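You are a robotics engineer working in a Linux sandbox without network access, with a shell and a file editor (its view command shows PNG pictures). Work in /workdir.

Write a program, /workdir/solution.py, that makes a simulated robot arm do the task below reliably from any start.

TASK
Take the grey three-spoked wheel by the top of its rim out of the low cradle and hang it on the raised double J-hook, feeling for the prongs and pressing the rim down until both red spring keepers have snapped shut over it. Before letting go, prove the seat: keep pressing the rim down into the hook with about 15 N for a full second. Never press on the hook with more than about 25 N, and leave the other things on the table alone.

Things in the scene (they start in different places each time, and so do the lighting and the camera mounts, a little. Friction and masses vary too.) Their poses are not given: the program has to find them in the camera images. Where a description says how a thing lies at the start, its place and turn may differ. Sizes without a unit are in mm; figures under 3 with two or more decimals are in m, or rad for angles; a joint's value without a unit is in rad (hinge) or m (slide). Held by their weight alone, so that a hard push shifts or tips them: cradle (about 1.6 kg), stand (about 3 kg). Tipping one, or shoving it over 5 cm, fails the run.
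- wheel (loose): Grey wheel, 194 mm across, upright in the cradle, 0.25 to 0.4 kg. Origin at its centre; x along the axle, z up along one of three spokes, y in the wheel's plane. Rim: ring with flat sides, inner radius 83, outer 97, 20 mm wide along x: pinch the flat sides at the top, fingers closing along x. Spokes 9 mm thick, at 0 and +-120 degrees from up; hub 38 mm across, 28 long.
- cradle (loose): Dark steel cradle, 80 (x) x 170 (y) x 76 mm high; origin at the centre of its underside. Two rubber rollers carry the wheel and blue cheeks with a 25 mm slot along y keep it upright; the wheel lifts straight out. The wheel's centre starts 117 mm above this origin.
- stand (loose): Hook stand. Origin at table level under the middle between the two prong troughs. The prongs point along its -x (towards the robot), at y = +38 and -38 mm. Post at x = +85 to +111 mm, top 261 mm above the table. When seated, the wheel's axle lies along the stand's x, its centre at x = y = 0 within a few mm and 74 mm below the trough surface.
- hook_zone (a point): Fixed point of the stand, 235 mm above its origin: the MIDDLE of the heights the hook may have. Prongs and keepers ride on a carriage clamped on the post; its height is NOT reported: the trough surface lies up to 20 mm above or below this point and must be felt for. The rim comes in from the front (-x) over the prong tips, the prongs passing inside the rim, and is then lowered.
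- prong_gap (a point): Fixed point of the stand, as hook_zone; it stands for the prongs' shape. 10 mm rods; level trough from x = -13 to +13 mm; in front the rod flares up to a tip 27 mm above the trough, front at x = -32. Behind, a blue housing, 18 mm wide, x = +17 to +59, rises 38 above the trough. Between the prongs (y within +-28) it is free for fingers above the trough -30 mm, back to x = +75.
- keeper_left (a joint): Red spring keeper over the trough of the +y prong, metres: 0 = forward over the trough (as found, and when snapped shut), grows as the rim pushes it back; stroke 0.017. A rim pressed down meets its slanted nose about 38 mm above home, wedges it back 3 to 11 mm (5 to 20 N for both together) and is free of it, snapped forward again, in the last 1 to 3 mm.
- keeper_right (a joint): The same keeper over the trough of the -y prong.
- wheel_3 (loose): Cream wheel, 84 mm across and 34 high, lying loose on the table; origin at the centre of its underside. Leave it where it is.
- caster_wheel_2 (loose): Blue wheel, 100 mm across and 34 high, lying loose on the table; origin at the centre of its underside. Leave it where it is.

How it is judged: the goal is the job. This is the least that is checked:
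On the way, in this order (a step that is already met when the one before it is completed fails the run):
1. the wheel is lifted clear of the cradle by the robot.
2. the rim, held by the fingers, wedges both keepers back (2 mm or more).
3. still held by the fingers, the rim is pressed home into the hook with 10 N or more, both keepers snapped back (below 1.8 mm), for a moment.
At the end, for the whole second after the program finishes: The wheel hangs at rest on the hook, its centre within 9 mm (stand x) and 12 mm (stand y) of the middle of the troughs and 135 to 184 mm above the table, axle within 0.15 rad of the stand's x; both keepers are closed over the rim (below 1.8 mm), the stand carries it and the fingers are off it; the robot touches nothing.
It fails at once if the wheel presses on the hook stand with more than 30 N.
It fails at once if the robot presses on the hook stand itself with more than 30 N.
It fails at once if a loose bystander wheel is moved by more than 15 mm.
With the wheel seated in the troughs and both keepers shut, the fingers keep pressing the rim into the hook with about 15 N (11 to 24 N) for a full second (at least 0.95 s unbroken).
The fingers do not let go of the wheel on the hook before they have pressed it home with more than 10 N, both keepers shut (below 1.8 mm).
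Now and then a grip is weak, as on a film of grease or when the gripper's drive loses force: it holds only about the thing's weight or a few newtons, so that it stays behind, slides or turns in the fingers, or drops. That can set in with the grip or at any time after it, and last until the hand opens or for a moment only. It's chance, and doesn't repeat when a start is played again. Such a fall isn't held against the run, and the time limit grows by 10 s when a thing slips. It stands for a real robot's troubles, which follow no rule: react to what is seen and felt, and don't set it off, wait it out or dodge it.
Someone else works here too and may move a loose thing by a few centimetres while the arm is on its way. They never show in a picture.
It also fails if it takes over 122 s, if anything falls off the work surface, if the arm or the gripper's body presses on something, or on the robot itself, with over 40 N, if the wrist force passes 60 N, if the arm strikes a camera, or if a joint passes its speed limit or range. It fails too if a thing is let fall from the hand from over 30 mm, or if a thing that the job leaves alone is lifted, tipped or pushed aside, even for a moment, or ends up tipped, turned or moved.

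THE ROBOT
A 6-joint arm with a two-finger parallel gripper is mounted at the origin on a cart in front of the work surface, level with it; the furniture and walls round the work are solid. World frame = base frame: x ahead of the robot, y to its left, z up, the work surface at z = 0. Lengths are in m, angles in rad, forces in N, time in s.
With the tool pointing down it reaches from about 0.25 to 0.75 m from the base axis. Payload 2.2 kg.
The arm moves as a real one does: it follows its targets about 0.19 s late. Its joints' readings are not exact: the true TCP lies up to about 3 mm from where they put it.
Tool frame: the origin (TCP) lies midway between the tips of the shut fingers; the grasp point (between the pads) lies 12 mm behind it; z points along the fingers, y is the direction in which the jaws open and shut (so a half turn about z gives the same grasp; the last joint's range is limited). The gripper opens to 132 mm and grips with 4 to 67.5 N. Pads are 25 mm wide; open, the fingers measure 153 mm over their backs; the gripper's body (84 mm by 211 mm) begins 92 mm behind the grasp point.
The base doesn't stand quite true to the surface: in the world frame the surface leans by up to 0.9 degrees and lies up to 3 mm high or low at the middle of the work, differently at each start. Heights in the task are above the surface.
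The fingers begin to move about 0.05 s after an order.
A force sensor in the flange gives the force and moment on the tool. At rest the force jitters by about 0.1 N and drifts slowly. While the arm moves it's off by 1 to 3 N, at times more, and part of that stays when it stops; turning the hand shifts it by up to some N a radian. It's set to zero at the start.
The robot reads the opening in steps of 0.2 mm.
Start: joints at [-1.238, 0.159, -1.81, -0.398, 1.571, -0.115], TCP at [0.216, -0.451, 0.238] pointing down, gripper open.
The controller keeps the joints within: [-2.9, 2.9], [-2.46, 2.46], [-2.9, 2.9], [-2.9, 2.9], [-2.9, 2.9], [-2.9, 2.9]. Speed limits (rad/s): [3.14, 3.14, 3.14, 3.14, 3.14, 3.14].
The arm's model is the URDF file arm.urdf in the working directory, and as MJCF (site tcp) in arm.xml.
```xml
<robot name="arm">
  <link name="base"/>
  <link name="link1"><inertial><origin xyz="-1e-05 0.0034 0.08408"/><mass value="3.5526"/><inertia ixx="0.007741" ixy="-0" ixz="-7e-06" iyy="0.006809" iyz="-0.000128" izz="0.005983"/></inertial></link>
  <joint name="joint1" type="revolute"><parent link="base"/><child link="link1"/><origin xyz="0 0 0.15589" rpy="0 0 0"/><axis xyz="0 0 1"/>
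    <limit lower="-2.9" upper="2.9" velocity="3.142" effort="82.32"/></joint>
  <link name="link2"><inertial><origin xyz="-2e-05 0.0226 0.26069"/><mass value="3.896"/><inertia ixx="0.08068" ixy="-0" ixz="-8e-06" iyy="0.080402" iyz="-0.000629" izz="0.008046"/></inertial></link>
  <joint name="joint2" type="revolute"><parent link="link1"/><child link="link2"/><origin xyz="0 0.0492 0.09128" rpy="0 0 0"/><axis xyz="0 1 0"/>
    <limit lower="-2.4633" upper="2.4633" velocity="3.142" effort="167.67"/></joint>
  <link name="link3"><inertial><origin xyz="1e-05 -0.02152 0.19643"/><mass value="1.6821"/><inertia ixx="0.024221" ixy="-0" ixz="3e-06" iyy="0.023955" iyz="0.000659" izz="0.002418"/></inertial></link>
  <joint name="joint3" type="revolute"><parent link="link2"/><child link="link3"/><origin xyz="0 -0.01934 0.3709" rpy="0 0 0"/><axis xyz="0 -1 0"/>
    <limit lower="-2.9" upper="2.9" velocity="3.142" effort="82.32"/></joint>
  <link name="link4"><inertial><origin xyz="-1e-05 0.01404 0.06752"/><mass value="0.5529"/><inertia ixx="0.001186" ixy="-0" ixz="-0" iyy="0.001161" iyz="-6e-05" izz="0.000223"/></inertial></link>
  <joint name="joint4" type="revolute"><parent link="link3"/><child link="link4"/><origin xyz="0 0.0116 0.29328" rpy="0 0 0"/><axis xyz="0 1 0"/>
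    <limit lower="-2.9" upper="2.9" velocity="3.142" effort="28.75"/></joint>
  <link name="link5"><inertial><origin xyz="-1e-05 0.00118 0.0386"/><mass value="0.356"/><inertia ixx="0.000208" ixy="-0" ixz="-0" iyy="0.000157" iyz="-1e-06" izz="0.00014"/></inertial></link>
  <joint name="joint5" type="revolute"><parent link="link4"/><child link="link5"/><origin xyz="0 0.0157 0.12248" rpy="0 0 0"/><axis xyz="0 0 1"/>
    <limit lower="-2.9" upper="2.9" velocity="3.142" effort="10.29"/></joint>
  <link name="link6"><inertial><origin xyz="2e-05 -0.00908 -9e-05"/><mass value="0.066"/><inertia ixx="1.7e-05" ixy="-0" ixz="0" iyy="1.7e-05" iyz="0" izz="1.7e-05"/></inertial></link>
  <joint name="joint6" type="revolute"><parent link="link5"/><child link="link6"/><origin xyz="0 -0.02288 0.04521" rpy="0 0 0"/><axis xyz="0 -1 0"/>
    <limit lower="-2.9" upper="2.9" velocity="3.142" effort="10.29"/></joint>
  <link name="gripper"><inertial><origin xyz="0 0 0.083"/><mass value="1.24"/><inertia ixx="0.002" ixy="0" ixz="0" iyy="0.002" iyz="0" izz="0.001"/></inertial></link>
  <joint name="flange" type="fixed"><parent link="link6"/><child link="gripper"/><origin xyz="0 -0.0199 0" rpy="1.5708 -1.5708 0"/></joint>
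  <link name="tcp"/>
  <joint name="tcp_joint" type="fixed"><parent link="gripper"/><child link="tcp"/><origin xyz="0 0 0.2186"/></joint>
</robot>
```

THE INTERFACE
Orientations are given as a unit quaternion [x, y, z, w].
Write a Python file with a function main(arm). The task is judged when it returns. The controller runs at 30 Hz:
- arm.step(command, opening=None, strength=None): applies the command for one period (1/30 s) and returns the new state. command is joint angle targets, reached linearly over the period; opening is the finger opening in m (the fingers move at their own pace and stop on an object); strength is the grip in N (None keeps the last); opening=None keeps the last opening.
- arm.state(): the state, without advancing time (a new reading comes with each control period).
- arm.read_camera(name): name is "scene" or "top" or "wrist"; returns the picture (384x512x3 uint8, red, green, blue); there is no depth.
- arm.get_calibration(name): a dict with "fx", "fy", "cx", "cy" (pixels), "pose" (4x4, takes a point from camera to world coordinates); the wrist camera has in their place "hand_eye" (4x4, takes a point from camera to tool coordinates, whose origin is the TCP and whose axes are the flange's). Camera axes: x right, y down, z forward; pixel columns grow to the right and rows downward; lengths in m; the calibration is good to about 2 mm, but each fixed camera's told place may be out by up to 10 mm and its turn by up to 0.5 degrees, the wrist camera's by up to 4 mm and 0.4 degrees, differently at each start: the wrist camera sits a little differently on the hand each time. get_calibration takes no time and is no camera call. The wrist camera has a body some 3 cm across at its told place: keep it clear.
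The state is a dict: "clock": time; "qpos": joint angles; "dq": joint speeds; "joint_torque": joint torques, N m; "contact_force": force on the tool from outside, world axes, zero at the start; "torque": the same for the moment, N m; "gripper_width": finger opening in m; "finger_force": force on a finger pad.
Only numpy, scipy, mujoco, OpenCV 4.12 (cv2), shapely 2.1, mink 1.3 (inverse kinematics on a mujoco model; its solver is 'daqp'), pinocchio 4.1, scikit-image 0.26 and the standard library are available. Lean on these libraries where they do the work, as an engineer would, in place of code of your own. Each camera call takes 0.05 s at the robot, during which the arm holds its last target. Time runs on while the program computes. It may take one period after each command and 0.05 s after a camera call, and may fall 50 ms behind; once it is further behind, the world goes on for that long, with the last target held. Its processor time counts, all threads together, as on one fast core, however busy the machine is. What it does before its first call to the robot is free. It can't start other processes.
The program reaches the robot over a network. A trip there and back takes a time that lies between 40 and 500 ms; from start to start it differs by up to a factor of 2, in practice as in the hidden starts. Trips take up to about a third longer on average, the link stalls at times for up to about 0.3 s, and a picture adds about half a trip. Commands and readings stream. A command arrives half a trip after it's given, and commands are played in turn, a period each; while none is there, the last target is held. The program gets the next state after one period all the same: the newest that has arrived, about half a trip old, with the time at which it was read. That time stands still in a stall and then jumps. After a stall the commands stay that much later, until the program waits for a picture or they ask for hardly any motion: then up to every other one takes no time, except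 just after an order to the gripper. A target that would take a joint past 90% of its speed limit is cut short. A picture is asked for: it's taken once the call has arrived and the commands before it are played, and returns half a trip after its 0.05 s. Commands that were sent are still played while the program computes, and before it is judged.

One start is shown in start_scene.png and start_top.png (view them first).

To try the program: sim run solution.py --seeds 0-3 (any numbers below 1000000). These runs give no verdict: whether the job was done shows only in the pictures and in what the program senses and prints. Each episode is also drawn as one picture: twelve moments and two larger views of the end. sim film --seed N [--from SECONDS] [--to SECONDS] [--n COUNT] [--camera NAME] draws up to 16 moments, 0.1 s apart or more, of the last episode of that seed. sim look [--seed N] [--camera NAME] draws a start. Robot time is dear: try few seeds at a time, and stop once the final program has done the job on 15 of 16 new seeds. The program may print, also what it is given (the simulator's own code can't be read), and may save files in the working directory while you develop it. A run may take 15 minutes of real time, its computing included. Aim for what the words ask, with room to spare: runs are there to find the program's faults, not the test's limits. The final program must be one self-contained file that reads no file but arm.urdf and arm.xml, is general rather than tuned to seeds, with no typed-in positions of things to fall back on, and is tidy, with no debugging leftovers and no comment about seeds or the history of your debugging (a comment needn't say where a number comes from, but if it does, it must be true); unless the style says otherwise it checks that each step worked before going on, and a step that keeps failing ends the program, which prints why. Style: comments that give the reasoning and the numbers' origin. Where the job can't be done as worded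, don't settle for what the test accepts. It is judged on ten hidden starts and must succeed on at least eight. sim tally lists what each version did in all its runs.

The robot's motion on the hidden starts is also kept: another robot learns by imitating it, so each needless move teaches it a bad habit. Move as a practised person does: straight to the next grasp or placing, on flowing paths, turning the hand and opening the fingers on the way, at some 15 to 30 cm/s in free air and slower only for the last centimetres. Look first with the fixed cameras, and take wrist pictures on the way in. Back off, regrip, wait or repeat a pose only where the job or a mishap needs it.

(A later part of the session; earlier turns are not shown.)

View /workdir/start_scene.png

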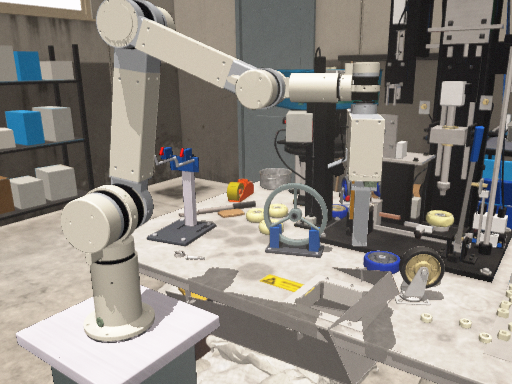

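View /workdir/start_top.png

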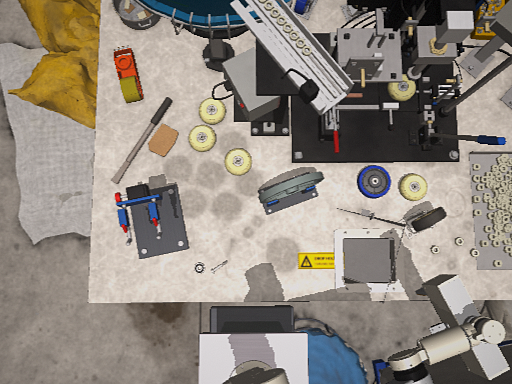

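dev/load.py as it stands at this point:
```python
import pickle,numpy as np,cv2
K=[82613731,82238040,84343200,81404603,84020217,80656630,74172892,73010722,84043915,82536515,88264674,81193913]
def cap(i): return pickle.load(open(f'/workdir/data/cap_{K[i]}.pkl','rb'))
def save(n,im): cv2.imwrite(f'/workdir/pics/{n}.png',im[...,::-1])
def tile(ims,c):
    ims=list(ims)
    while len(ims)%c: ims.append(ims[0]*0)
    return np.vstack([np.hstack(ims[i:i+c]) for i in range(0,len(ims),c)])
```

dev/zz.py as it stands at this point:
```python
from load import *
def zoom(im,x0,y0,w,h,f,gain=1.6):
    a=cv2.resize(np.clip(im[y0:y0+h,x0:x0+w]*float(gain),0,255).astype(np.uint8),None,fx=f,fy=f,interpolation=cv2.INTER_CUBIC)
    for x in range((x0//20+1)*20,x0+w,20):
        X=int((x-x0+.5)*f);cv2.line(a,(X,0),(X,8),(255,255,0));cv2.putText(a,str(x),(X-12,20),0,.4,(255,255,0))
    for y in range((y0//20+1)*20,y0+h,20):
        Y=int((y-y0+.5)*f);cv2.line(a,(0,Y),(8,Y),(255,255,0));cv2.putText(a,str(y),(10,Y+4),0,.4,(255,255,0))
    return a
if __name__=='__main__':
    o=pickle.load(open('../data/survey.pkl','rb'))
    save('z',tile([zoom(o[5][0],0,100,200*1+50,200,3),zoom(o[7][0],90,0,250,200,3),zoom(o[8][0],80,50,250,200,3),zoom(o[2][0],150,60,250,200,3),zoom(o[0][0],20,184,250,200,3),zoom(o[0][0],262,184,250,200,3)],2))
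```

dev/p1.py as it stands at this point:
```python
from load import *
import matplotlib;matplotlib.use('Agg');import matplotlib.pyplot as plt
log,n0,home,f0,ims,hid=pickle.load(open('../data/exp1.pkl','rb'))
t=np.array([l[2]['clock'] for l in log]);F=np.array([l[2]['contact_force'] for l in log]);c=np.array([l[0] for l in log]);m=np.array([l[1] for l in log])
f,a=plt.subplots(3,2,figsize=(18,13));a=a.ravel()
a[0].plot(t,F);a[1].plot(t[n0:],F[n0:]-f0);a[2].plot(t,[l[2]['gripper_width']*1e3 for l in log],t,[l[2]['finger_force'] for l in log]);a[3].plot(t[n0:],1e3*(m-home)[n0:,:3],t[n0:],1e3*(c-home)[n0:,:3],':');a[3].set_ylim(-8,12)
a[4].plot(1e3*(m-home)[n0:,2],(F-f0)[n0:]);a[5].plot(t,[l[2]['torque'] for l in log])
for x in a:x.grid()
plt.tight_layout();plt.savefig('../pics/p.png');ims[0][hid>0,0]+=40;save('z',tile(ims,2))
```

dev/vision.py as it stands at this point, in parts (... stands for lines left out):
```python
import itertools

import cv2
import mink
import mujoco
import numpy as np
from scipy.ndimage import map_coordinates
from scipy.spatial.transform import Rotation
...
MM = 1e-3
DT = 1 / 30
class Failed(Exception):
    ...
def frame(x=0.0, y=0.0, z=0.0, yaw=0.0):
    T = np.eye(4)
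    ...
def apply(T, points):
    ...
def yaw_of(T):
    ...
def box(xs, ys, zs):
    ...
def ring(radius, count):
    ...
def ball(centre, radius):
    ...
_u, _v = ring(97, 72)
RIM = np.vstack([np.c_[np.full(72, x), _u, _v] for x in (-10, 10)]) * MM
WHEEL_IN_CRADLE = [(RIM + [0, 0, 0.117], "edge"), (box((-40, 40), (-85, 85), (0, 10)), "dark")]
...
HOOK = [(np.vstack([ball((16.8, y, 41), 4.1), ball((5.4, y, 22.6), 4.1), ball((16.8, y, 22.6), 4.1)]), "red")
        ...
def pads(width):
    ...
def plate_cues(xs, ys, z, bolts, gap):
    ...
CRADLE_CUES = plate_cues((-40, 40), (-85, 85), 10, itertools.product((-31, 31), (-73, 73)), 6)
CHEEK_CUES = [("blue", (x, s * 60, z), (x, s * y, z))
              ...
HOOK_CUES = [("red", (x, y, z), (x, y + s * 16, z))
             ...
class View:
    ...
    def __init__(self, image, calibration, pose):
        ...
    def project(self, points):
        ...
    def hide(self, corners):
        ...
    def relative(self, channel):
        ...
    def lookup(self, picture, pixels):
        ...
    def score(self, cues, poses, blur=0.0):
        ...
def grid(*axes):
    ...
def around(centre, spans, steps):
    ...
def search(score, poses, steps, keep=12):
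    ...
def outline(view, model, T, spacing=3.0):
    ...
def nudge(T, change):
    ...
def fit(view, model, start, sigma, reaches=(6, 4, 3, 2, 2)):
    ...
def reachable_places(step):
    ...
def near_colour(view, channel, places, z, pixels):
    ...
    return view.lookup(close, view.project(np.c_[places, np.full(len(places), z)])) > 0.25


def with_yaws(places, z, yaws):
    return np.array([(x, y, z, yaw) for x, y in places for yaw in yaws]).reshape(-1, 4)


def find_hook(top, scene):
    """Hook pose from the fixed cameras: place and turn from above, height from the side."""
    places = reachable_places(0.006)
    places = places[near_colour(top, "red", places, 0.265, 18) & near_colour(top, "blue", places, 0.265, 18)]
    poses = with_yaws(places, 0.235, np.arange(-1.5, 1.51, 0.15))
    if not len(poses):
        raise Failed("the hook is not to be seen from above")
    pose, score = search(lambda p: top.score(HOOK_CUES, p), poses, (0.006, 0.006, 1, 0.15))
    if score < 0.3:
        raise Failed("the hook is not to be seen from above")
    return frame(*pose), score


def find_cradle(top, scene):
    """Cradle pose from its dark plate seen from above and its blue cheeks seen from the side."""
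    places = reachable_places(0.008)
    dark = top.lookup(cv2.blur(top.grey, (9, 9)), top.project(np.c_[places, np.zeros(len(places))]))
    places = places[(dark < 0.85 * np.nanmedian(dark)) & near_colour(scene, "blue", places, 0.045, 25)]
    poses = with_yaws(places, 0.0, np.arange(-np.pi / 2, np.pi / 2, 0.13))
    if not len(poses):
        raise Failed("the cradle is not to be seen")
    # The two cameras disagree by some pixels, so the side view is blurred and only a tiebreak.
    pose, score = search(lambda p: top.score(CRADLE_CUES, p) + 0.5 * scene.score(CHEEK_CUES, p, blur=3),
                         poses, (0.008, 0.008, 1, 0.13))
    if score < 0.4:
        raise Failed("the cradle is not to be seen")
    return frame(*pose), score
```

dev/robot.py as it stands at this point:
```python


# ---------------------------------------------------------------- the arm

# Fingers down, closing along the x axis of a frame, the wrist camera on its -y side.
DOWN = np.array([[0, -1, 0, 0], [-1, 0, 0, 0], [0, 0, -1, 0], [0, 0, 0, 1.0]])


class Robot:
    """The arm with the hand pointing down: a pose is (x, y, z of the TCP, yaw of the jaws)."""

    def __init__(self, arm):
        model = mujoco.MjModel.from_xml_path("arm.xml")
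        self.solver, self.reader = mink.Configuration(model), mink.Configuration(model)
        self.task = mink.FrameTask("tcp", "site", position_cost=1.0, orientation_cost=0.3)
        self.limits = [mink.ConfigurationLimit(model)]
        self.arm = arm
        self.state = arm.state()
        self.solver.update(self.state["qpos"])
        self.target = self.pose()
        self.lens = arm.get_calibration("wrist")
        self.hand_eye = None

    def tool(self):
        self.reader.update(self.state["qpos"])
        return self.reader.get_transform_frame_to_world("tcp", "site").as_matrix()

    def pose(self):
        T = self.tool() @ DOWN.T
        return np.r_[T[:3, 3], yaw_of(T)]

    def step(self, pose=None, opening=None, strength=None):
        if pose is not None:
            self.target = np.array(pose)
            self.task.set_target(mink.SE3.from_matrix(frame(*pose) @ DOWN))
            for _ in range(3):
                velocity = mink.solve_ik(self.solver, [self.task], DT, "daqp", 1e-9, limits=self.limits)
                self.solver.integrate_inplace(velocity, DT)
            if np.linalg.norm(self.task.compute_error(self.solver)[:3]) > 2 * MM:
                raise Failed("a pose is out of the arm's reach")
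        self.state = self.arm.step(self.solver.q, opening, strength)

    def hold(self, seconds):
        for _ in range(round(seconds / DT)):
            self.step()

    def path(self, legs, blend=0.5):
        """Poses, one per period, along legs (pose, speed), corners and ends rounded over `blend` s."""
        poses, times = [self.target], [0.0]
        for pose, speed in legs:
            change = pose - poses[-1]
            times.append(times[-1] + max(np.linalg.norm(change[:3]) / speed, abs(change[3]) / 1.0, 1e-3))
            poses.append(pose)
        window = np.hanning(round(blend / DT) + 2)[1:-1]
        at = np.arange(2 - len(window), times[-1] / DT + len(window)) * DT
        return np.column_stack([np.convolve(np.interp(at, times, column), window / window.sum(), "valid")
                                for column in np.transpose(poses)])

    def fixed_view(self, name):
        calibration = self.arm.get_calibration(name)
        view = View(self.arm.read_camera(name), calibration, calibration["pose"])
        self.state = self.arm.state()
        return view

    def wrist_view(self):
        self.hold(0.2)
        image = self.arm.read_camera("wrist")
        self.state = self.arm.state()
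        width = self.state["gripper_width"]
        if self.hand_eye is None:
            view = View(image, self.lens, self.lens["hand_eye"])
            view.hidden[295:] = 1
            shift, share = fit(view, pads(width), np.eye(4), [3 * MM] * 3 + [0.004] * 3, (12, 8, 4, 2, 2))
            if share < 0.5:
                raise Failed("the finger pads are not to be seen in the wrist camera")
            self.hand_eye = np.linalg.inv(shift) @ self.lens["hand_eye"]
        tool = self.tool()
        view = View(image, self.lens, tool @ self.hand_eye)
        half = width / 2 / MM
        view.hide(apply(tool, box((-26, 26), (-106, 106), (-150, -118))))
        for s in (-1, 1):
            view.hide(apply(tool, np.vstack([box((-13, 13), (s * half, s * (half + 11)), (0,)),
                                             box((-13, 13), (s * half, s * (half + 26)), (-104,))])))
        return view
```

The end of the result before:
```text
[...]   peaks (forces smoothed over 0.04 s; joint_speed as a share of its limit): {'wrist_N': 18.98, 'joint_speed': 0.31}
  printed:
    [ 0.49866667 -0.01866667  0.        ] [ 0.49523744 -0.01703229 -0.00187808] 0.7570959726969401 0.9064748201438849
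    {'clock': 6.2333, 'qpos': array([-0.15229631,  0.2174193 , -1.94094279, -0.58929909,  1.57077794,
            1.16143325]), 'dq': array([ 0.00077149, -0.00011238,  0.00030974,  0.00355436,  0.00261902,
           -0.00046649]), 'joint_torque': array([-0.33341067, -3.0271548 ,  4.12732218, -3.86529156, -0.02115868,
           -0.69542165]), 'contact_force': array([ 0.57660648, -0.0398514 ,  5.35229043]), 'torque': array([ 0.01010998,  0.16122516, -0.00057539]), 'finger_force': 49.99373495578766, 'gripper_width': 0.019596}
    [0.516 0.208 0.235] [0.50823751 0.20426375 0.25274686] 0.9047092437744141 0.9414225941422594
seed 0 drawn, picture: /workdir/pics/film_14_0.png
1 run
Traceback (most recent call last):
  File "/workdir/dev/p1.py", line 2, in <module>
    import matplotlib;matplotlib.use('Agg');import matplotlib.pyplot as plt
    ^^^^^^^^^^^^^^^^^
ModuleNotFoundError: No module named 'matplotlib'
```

```bash
cd /workdir/dev; cat >> load.py <<'E'
def plot(x,Y,title='',ylim=None,W=800,H=400):
    Y=np.asarray(Y,float).reshape(len(x),-1);x=np.asarray(x,float);a=np.full((H,W,3),255,np.uint8)
    lo,hi=ylim or (Y.min()-1e-6,Y.max()+1e-6)
    X=lambda v:45+(v-x.min())/(np.ptp(x)+1e-9)*(W-55);Z=lambda v:H-20-(v-lo)/(hi-lo)*(H-40)
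    def tk(a,b):
        s=10**np.floor(np.log10((b-a)/6+1e-12));s*=[k for k in(1,2,5,10) if (b-a)/s/k<14][0];return np.arange(np.ceil(a/s)*s,b,s)
    for v in tk(x.min(),x.max()): cv2.line(a,(int(X(v)),10),(int(X(v)),H-20),(220,)*3);cv2.putText(a,f'{v:.3g}',(int(X(v))-8,H-5),0,.4,(0,0,0))
    for v in tk(lo,hi): cv2.line(a,(45,int(Z(v))),(W-10,int(Z(v))),(220,)*3);cv2.putText(a,f'{round(v,6):.3g}',(2,int(Z(v))+4),0,.4,(0,0,0))
    for y,c in zip(Y.T,[(220,0,0),(0,160,0),(0,0,220),(255,150,150),(120,220,120),(120,160,255)]): cv2.polylines(a,[np.c_[X(x),np.clip(Z(y),-5,H+5)].astype(np.int32)],False,c,1,cv2.LINE_AA)
    cv2.putText(a,title,(60,15),0,.5,(0,0,0));return a
E
cat > p1.py <<'E'
from load import *
log,n0,home,f0,ims,hid=pickle.load(open('../data/exp1.pkl','rb'))
t=np.array([l[2]['clock'] for l in log]);F=np.array([l[2]['contact_force'] for l in log]);c=np.array([l[0] for l in log]);m=np.array([l[1] for l in log])
save('p',tile([plot(t,F,'F'),plot(t[n0:],F[n0:]-f0,'dF'),plot(t,[[l[2]['gripper_width']*1e3,l[2]['finger_force']] for l in log]),plot(t[n0:],1e3*np.c_[(m-home)[n0:,:3],(c-home)[n0:,:3]],'pos',(-6,8)),plot(1e3*(m-home)[n0:,2],(F-f0)[n0:],'F vs h'),plot(t,[l[2]['torque'] for l in log],'M')],2))
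ims[0][hid>0,0]+=40;save('z',tile(ims,2))
E
python3 p1.py
```

View /workdir/pics/p.png

View /workdir/pics/z.png

View /workdir/pics/film_14_0.png

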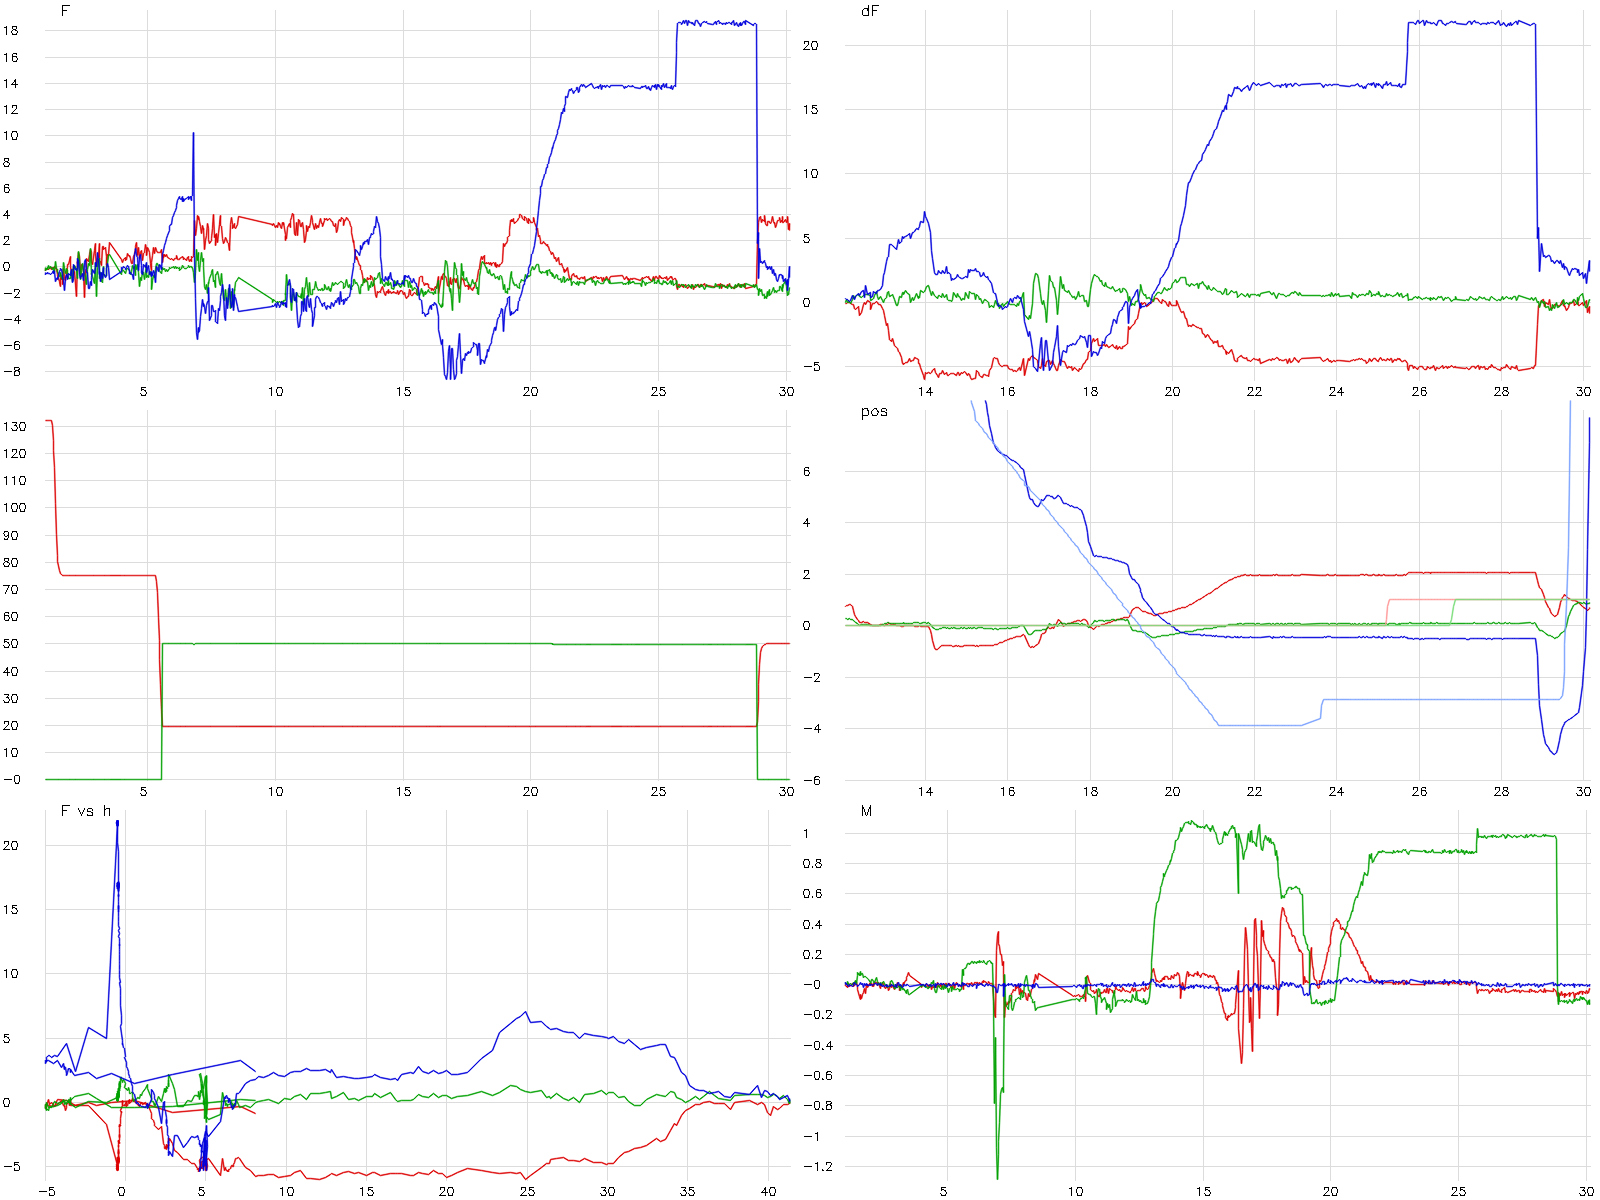

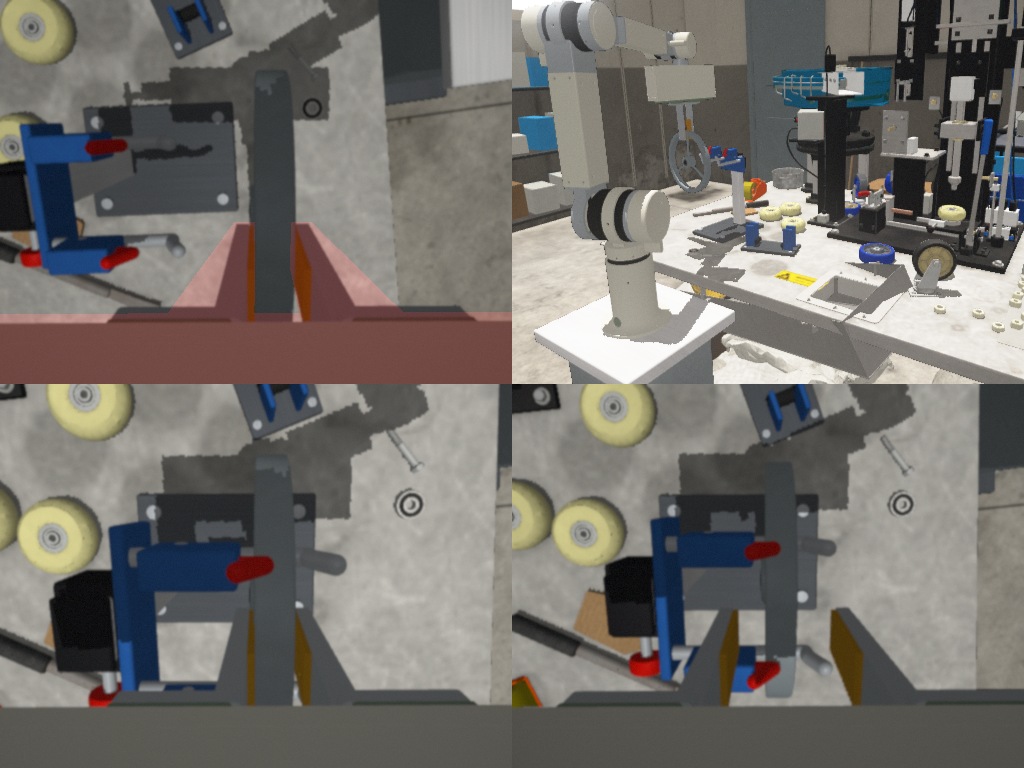

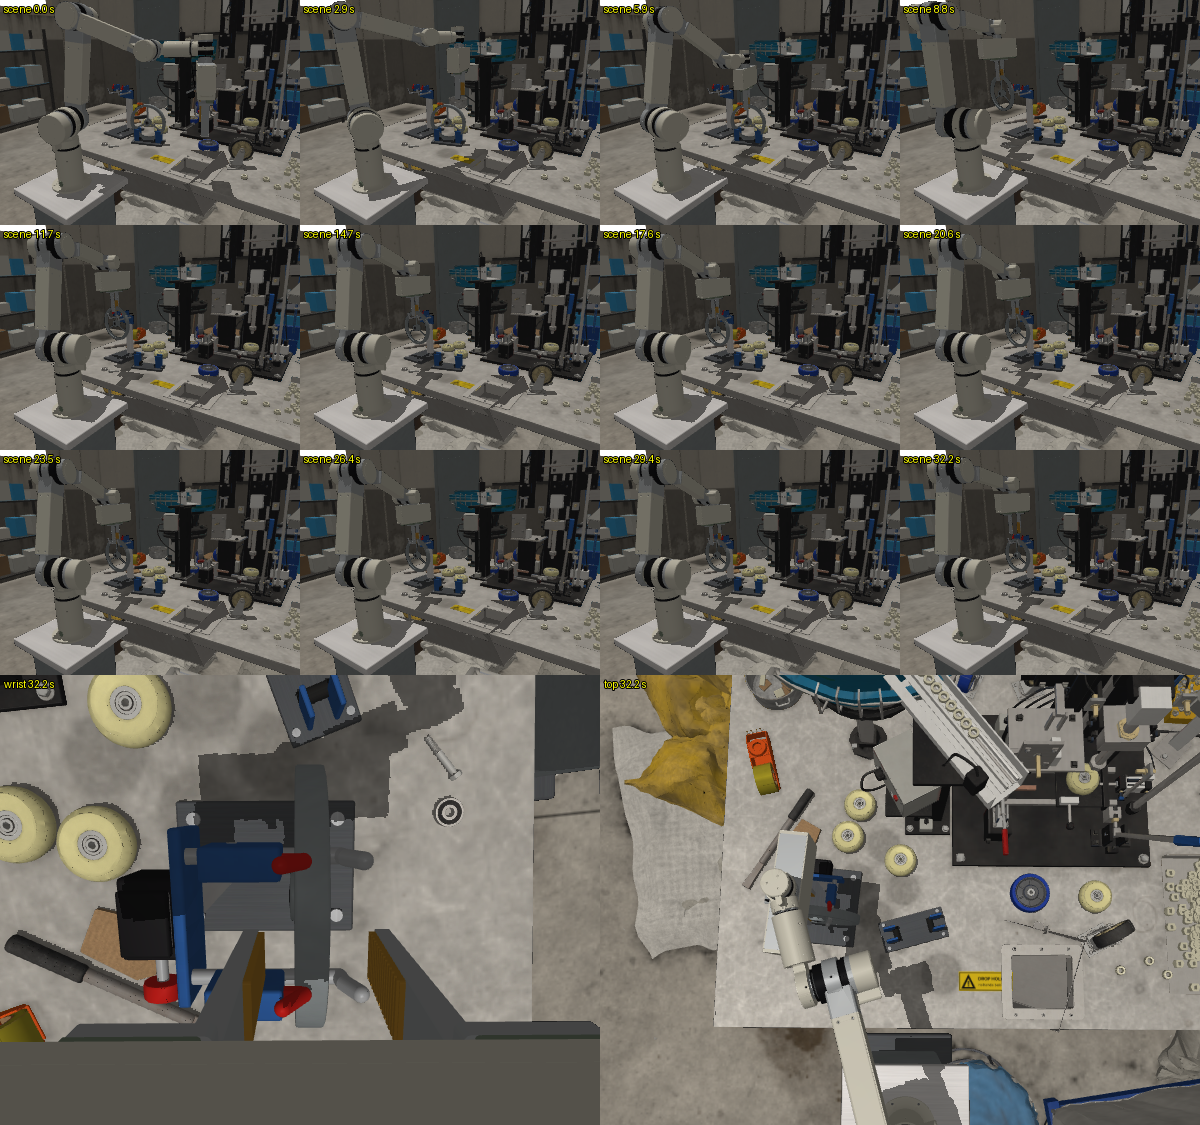

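```bash
cd /workdir/dev; python3 - <<'E'
s=open('vision.py').read()
s=s.replace('''def find_hook(top, scene):
    """Hook pose from the fixed cameras: place and turn from above, height from the side."""''','''def find_hook(top):
    """Rough hook pose from above, taking it to be at the middle of its heights."""''')
s=s.replace('''    return frame(*pose), score
''','''    return frame(*pose)
''')
s=s.replace('import itertools\n','import collections\nimport itertools\n')
s+='''

def refine_cradle(view, guess):
    """Pose of the cradle near the guess in a wrist picture, or None unless the wheel is in it."""
    steps = (0.004, 0.004, 1, 0.07)
    poses = around((*guess[:2, 3], 0, yaw_of(guess)), (0.068, 0.068, 0, 0.35), steps)
    best, best_share = None, 0.6
    # Shadows can pass for the plate, so a few separate candidates are put to the outline test.
    for _ in range(3):
        pose, _ = search(lambda p: view.score(CRADLE_CUES, p), poses, steps, keep=4)
        # The tilts allow for the surface's lean and for the wheel's play in the slot.
        T, share = fit(view, WHEEL_IN_CRADLE, frame(*pose), (0.005, 0.005, 0.004, 0.008, 0.015, 0.05))
        if share > best_share:
            best, best_share = T, share
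        if share > 0.8:
            break
        poses = poses[np.linalg.norm(poses[:, :2] - pose[:2], axis=1) > 0.012]
    return best


def refine_hook(view, guess):
    """Pose of the hook near the guess in a wrist picture, height included, or None."""
    steps = (0.005, 0.005, 0.01, 0.08)
    poses = around((*guess[:2, 3], 0.235, yaw_of(guess)), (0.06, 0.06, 0.02, 0.24), steps)
    pose, score = search(lambda p: view.score(HOOK_CUES, p), poses, steps)
    T, share = fit(view, HOOK, frame(*pose), (0.005, 0.005, 0.015, 0.008, 0.008, 0.05), (8, 6, 4, 3, 2, 2))
    return T if score > 0.25 and share > 0.6 else None


def keeper_travel(view, hook):
    """How far each keeper that can be seen stands back from its shut position."""
    hook, _ = fit(view, HOOK[2:], hook, (0.002, 0.002, 0.001, 0.002, 0.002, 0.01), (6, 4, 2, 2))
    xs = np.arange(-4, 16, 0.25)
    travel = []
    for y in (-38, 38):
        line = view.project(apply(hook, np.c_[xs, np.full((len(xs), 2), (y, 22.6))] * MM))
        red = view.lookup(view.relative("red"), line)
        if not np.isnan(red[xs < 8]).any():
            # Shut, the nose reaches forward to x = 1.3 mm.
            travel.append((np.min(xs[red > 0.3], initial=xs[-1]) - 1.3) * MM)
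    return travel
'''
open('vision.py','w').write(s)
s=open('robot.py').read()
s=s.replace('''    def fixed_view(''','''    def move(self, legs, blend=0.5, opening=None, stop=lambda: False):
        """Follows the legs. Returns False if it broke off because stop() came true."""
        for pose in self.path(legs, blend):
            self.step(pose, opening)
            if stop():
                return False
        return True

    def brake(self):
        """Eases out of a move that was broken off."""
        last = self.last_move
        for share in (0.8, 0.6, 0.4, 0.2):
            self.step(self.target + share * last)

    def grip(self):
        """Shuts the fingers; returns whether they hold something as thick as the rim."""
        self.step(opening=0.0, strength=GRIP)
        start = self.state["clock"]
        while self.state["clock"] < start + 1.5:
            self.step()
            if self.state["finger_force"] > 0.8 * GRIP:
                return self.holding()
        return False

    def holding(self):
        return abs(self.state["gripper_width"] - 0.020) < 0.003

    def load(self):
        """Force and moment on the tool, along the axes of the pose."""
        turn = frame(yaw=self.target[3])[:3, :3]
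        return np.r_[self.state["contact_force"] @ turn, self.state["torque"] @ turn]

    def fixed_view(''')
s=s.replace('''            self.target = np.array(pose)
''','''            self.last_move, self.target = pose - self.target, np.array(pose)
''').replace('''        self.lens =''','''        self.last_move = np.zeros(4)
        self.lens =''').replace('''DOWN = np.array([[0, -1, 0, 0], [-1, 0, 0, 0], [0, 0, -1, 0], [0, 0, 0, 1.0]])
''','''DOWN = np.array([[0, -1, 0, 0], [-1, 0, 0, 0], [0, 0, -1, 0], [0, 0, 0, 1.0]])
GRIP = 55.0
''')
open('robot.py','w').write(s)
E
cat > job.py <<'E'


# ---------------------------------------------------------------- the job

FREE = 0.28
PINCH = 0.068
PRESS = 17.5
STIFFNESS = 6.5 / MM
LAG = 0.65


def beside(T, x=0.0, y=0.0, z=0.0):
    """The pose at an offset from T, along its axes as they lie when it stands level."""
    return np.r_[apply(frame(*T[:3, 3], yaw_of(T)), (x, y, z)), yaw_of(T)]


def up(height):
    return np.array([0, 0, height, 0])


def wheel_in_hand(robot, view):
    """The wheel's centre from the TCP, along the axes of the pose, or None if it is not seen."""
    hand = robot.tool() @ DOWN.T
    T, share = fit(view, [(RIM, "edge")], hand @ frame(z=-PINCH), (0.0005, 0.01, 0.02, 1e-4, 0.003, 0.01),
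                   (10, 6, 4, 3, 2, 2))
    print('in hand',(apply(np.linalg.inv(hand), T[:3, 3])*1e3).round(1),round(share,2)) #DBG
    return apply(np.linalg.inv(hand), T[:3, 3]) if share > 0.5 else None


def take_wheel(robot, cradle):
    robot.move([(beside(cradle, z=0.265), FREE)], opening=0.07)
    found = refine_cradle(robot.wrist_view(), cradle)
    if found is None:
        raise Failed("the wheel is not to be seen in the cradle")
    print('cradle shift',((found-cradle)[:3,3]*1e3).round(1),round(yaw_of(found)-yaw_of(cradle),3)) #DBG
    grasp = np.r_[apply(found, (0, 0, 0.207)), yaw_of(found)] + up(PINCH - 0.090)
    robot.move([(grasp + up(0.05), 0.18), (grasp, 0.12)], blend=0.4)
    return found, grasp, robot.grip()


def carry(robot, hook):
    start = robot.target
    x, y, _ = apply(np.linalg.inv(hook), start[:3])
    legs = [(start + up(0.04), 0.13), (start + up(0.105), 0.22)]
    if x > -0.095:
        legs.append((beside(hook, -0.095, np.clip(y, -0.175, 0.175), 0.075), FREE))
    legs.append((beside(hook, -0.095, 0.01, 0.08), FREE))
    return robot.move(legs, stop=lambda: not robot.holding())


def press(robot, zero, floor, force=PRESS, seconds=0.2):
    sent = collections.deque([robot.target[2]] * round(LAG / DT), maxlen=round(LAG / DT))
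    began = since = clock = robot.state["clock"]
    while clock - since < seconds:
        if robot.pose()[2] < floor or not robot.holding() or clock > began + 15:
            return False
        felt = robot.load()[2] - zero[2]
        if not force - 2 < felt < force + 3:
            since = clock
        change = 0.0
        if not force - 1 < felt < force + 2:
            change = sent[0] - (force - felt) / STIFFNESS - robot.target[2]
            change = np.clip(change, -0.005 * DT, 0) if felt < force else np.clip(change, 0, 0.015 * DT)
        robot.step(robot.target + up(change))
        while robot.state["clock"] == clock:
            robot.step()
        sent.append(robot.target[2])
        clock = robot.state["clock"]
    return True


def run(robot):
    top, scene = robot.fixed_view("top"), robot.fixed_view("scene")
    hook, cradle = find_hook(top), find_cradle(top, scene)
    for _ in range(3):
        cradle, grasp, held = take_wheel(robot, cradle)
        if held and carry(robot, hook):
            break
        print('LOST',robot.state['clock'],robot.state['gripper_width']) #DBG
        robot.brake()
    else:
        raise Failed("no grip")
    view = robot.wrist_view()
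    zero = robot.load()
    found = refine_hook(view, hook)
    print('hook shift',((found-hook)[:3,3]*1e3).round(1),round(yaw_of(found)-yaw_of(hook),3)) #DBG
    hook = found
    wheel = wheel_in_hand(robot, view)
    home = beside(hook, -0.0005, 0, -0.074 + PINCH)
    MARK.update(home=home, zero=zero, t0=robot.state['clock'])
    robot.move([(home + up(0.046), 0.12), (home + up(0.005), 0.02)], blend=0.4,
               stop=lambda: robot.load()[2] - zero[2] > 22)
    ok = press(robot, zero, home[2] - 0.007)
    print('pressed',ok,((robot.pose()-home)*1e3).round(1),(robot.load()-zero).round(2)) #DBG
    view = robot.wrist_view()
    wheel_in_hand(robot, view)
    print('keeper',np.round(keeper_travel(view, hook),4)) #DBG
    ok = press(robot, zero, home[2] - 0.007, seconds=1.1)
    print('held',ok,((robot.pose()-home)*1e3).round(1),(robot.load()-zero).round(2)) #DBG
    robot.move([(np.r_[robot.pose()[:3], home[3]], 0.02)], blend=0.2)
    robot.step(opening=0.05)
    robot.hold(0.2)
    robot.move([(home + up(0.09), 0.18)])
    view = robot.wrist_view()
    print('keepers',np.round(keeper_travel(view, hook),4),(robot.load()-zero).round(2)) #DBG


def main(arm):
    try:
        run(Robot(arm))
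    except Failed as reason:
        print("Stopped:", reason)
E
cat > wrap.py <<'E'

import pickle as _pk
MARK={}
_main=main
class _Spy:
    def __init__(s,a): s.a=a;s.log=[];s.pics=[];s.ev=[]
    def step(s,q,opening=None,strength=None):
        if 'FAULT' in globals(): q,opening,strength=FAULT(s,q,opening,strength)
        st=s.a.step(q,opening,strength);s.log.append((np.array(q),opening,st));return st
    def state(s): return s.a.state()
    def get_calibration(s,n): return s.a.get_calibration(n)
    def read_camera(s,n):
        im=s.a.read_camera(n);s.pics.append((n,im,s.a.state(),s.a.get_calibration(n)));return im
def main(arm):
    s=_Spy(arm)
    try: _main(s)
    finally:
        import time
        k=f"{int(s.pics[0][3]['pose'][0,3]*1e6)}_{int(s.log[-1][2]['clock']*100) if s.log else 0}"
        ff=[(l[2]['clock'],l[2]['finger_force']) for l in s.log if abs(l[2]['gripper_width']-.02)<.001 and l[2]['finger_force']<40]
        print('log',k,'low-ff samples',len(ff),ff[:1]);_pk.dump((s.log,s.pics,MARK),open(f'/workdir/data/run_{k}.pkl','wb'))
E
cat vision.py robot.py job.py wrap.py > d.py; cd ..; sim run dev/d.py --seeds 1-6
```

```text
seed 1: ran (21.16 s, 0.51 s of it while the program computed)
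  peaks (forces smoothed over 0.04 s; joint_speed as a share of its limit): {'wrist_N': 16.07, 'joint_speed': 0.23}
  printed:
    cradle shift [  3.2 -11.4  -4.9] -0.098
    hook shift [  7.4 -10.8  -7.1] -0.038
    in hand [ -0.1   0.7 -51.9] 0.73
    pressed True [ 2.5  0.9  0.3 -0.2] [-4.43  0.56 15.9  -0.04  0.86 -0.02]
    in hand [ -0.1  -2.1 -77.9] 0.83
    keeper [0.0014]
    held True [ 2.7  0.9  0.3 -0.2] [-5.260e+00  5.000e-02  1.871e+01 -7.000e-02  1.050e+00 -1.000e-02]
    keepers [0.0007 0.0007] [-0.2   0.14  2.53 -0.   -0.   -0.  ]
    log 373677_1943 low-ff samples 0 []
seed 2: stopped at 3.15 s: the arm or the gripper's body pressed on something with over 40 N (gripper body/arm wrist3 on track_post_c5) (3.15 s, 0.28 s of it while the program computed)
  peaks (forces smoothed over 0.04 s; joint_speed as a share of its limit): {'wrist_N': 70.39, 'joint_speed': 0.28}
  printed:
    log 341412_303 low-ff samples 0 []
seed 3: ran (21.69 s, 0.67 s of it while the program computed)
  peaks (forces smoothed over 0.04 s; joint_speed as a share of its limit): {'wrist_N': 14.28, 'joint_speed': 0.33}; upsets: ['stand was moved 25 mm at 5.9 s']
  printed:
    cradle shift [ 5.   6.7 -6.8] 0.021
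    hook shift [-10.   26.   -0.7] -0.014
    in hand [ -0.3  -1.  -76.8] 0.9
    pressed True [ 1.8  0.9  0.8 -0. ] [-5.71  0.59 16.28  0.08  1.11 -0.02]
    in hand [ -0.1  -0.5 -73.4] 0.79
    keeper [0.0004]
    held True [ 1.8  0.9  0.8 -0.1] [-5.4   0.81 15.09  0.08  1.01  0.  ]
    keepers [-0.0003 -0.0006] [-0.57  0.65  3.8   0.    0.01 -0.01]
    log 338059_1970 low-ff samples 0 []
seed 4: stopped at 8.60 s: the program stopped with an error, or used up its computing time (8.6 s, 0.38 s of it while the program computed)
  peaks (forces smoothed over 0.04 s; joint_speed as a share of its limit): {'wrist_N': 8.52, 'joint_speed': 0.27}
  printed:
    Traceback (most recent call last):
      File "/workdir/dev/d.py", line 581, in main
        try: _main(s)
             ~~~~~^^^
      File "/workdir/dev/d.py", line 563, in main
        run(Robot(arm))
        ~~~^^^^^^^^^^^^
      File "/workdir/dev/d.py", line 539, in run
        print('hook shift',((found-hook)[:3,3]*1e3).round(1),round(yaw_of(found)-yaw_of(hook),3)) #DBG
                             ~~~~~^~~~~
    TypeError: unsupported operand type(s) for -: 'NoneType' and 'float'
    cradle shift [10.2 -3.5 -2. ] 0.029
    log 371386_797 low-ff samples 1 [(5.5083, 0.30381985008716583)]
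seed 5: stopped at 3.19 s: the arm or the gripper's body pressed on something with over 40 N (gripper body/arm wrist3 on track_post_c4) (3.19 s, 0.32 s of it while the program computed)
  peaks (forces smoothed over 0.04 s; joint_speed as a share of its limit): {'wrist_N': 43.28, 'joint_speed': 0.3}
  printed:
    log 334666_308 low-ff samples 0 []
seed 6: ran (20.11 s, 0.54 s of it while the program computed)
  peaks (forces smoothed over 0.04 s; joint_speed as a share of its limit): {'wrist_N': 16.24, 'joint_speed': 0.34}
  printed:
    cradle shift [ 5.   6.  -1.9] -0.017
    hook shift [  5.9   8.4 -19. ] -0.001
    in hand [  0.   -2.8 -65.3] 0.8
    pressed True [2.  1.2 0.7 0.5] [-3.08  5.81 16.12  1.64  0.74  0.08]
    in hand [ -0.1  -1.3 -76.4] 0.79
    keeper [0.0002]
    held True [2.2 1.2 0.7 0.5] [-3.27  5.89 18.23  1.68  0.84  0.06]
    keepers [-0.0003 -0.0001] [ 0.85  0.48  2.8  -0.02 -0.03 -0.01]
    log 356187_1832 low-ff samples 0 []
seed 1 drawn, picture: /workdir/pics/film_20_1.png
seed 2 drawn, picture: /workdir/pics/film_20_2.png
seed 3 drawn, picture: /workdir/pics/film_20_3.png
seed 4 drawn, picture: /workdir/pics/film_20_4.png
seed 5 drawn, picture: /workdir/pics/film_20_5.png
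seed 6 drawn, picture: /workdir/pics/film_20_6.png
6 run
```

View /workdir/pics/film_20_2.png

```bash
cd /workdir/dev; cat > v1.py <<'E'
from load import *
from zz import zoom
L=lambda k:pickle.load(open(f'../data/run_{k}.pkl','rb'))
log,n0,home,f0,ims,hid=pickle.load(open('../data/exp1.pkl','rb'))
save('z',tile([zoom(ims[1],240,20,200,240,4,1.2),zoom(cap(0)['top'],200,0,200,240,4,1)],2))
r=L('371386_797');save('z2',tile([p[1] for p in r[1][2:]]+[p[1] for p in L('373677_1943')[1][2:]],3))
E
python3 v1.py
```

View /workdir/pics/z.png

View /workdir/pics/z2.png

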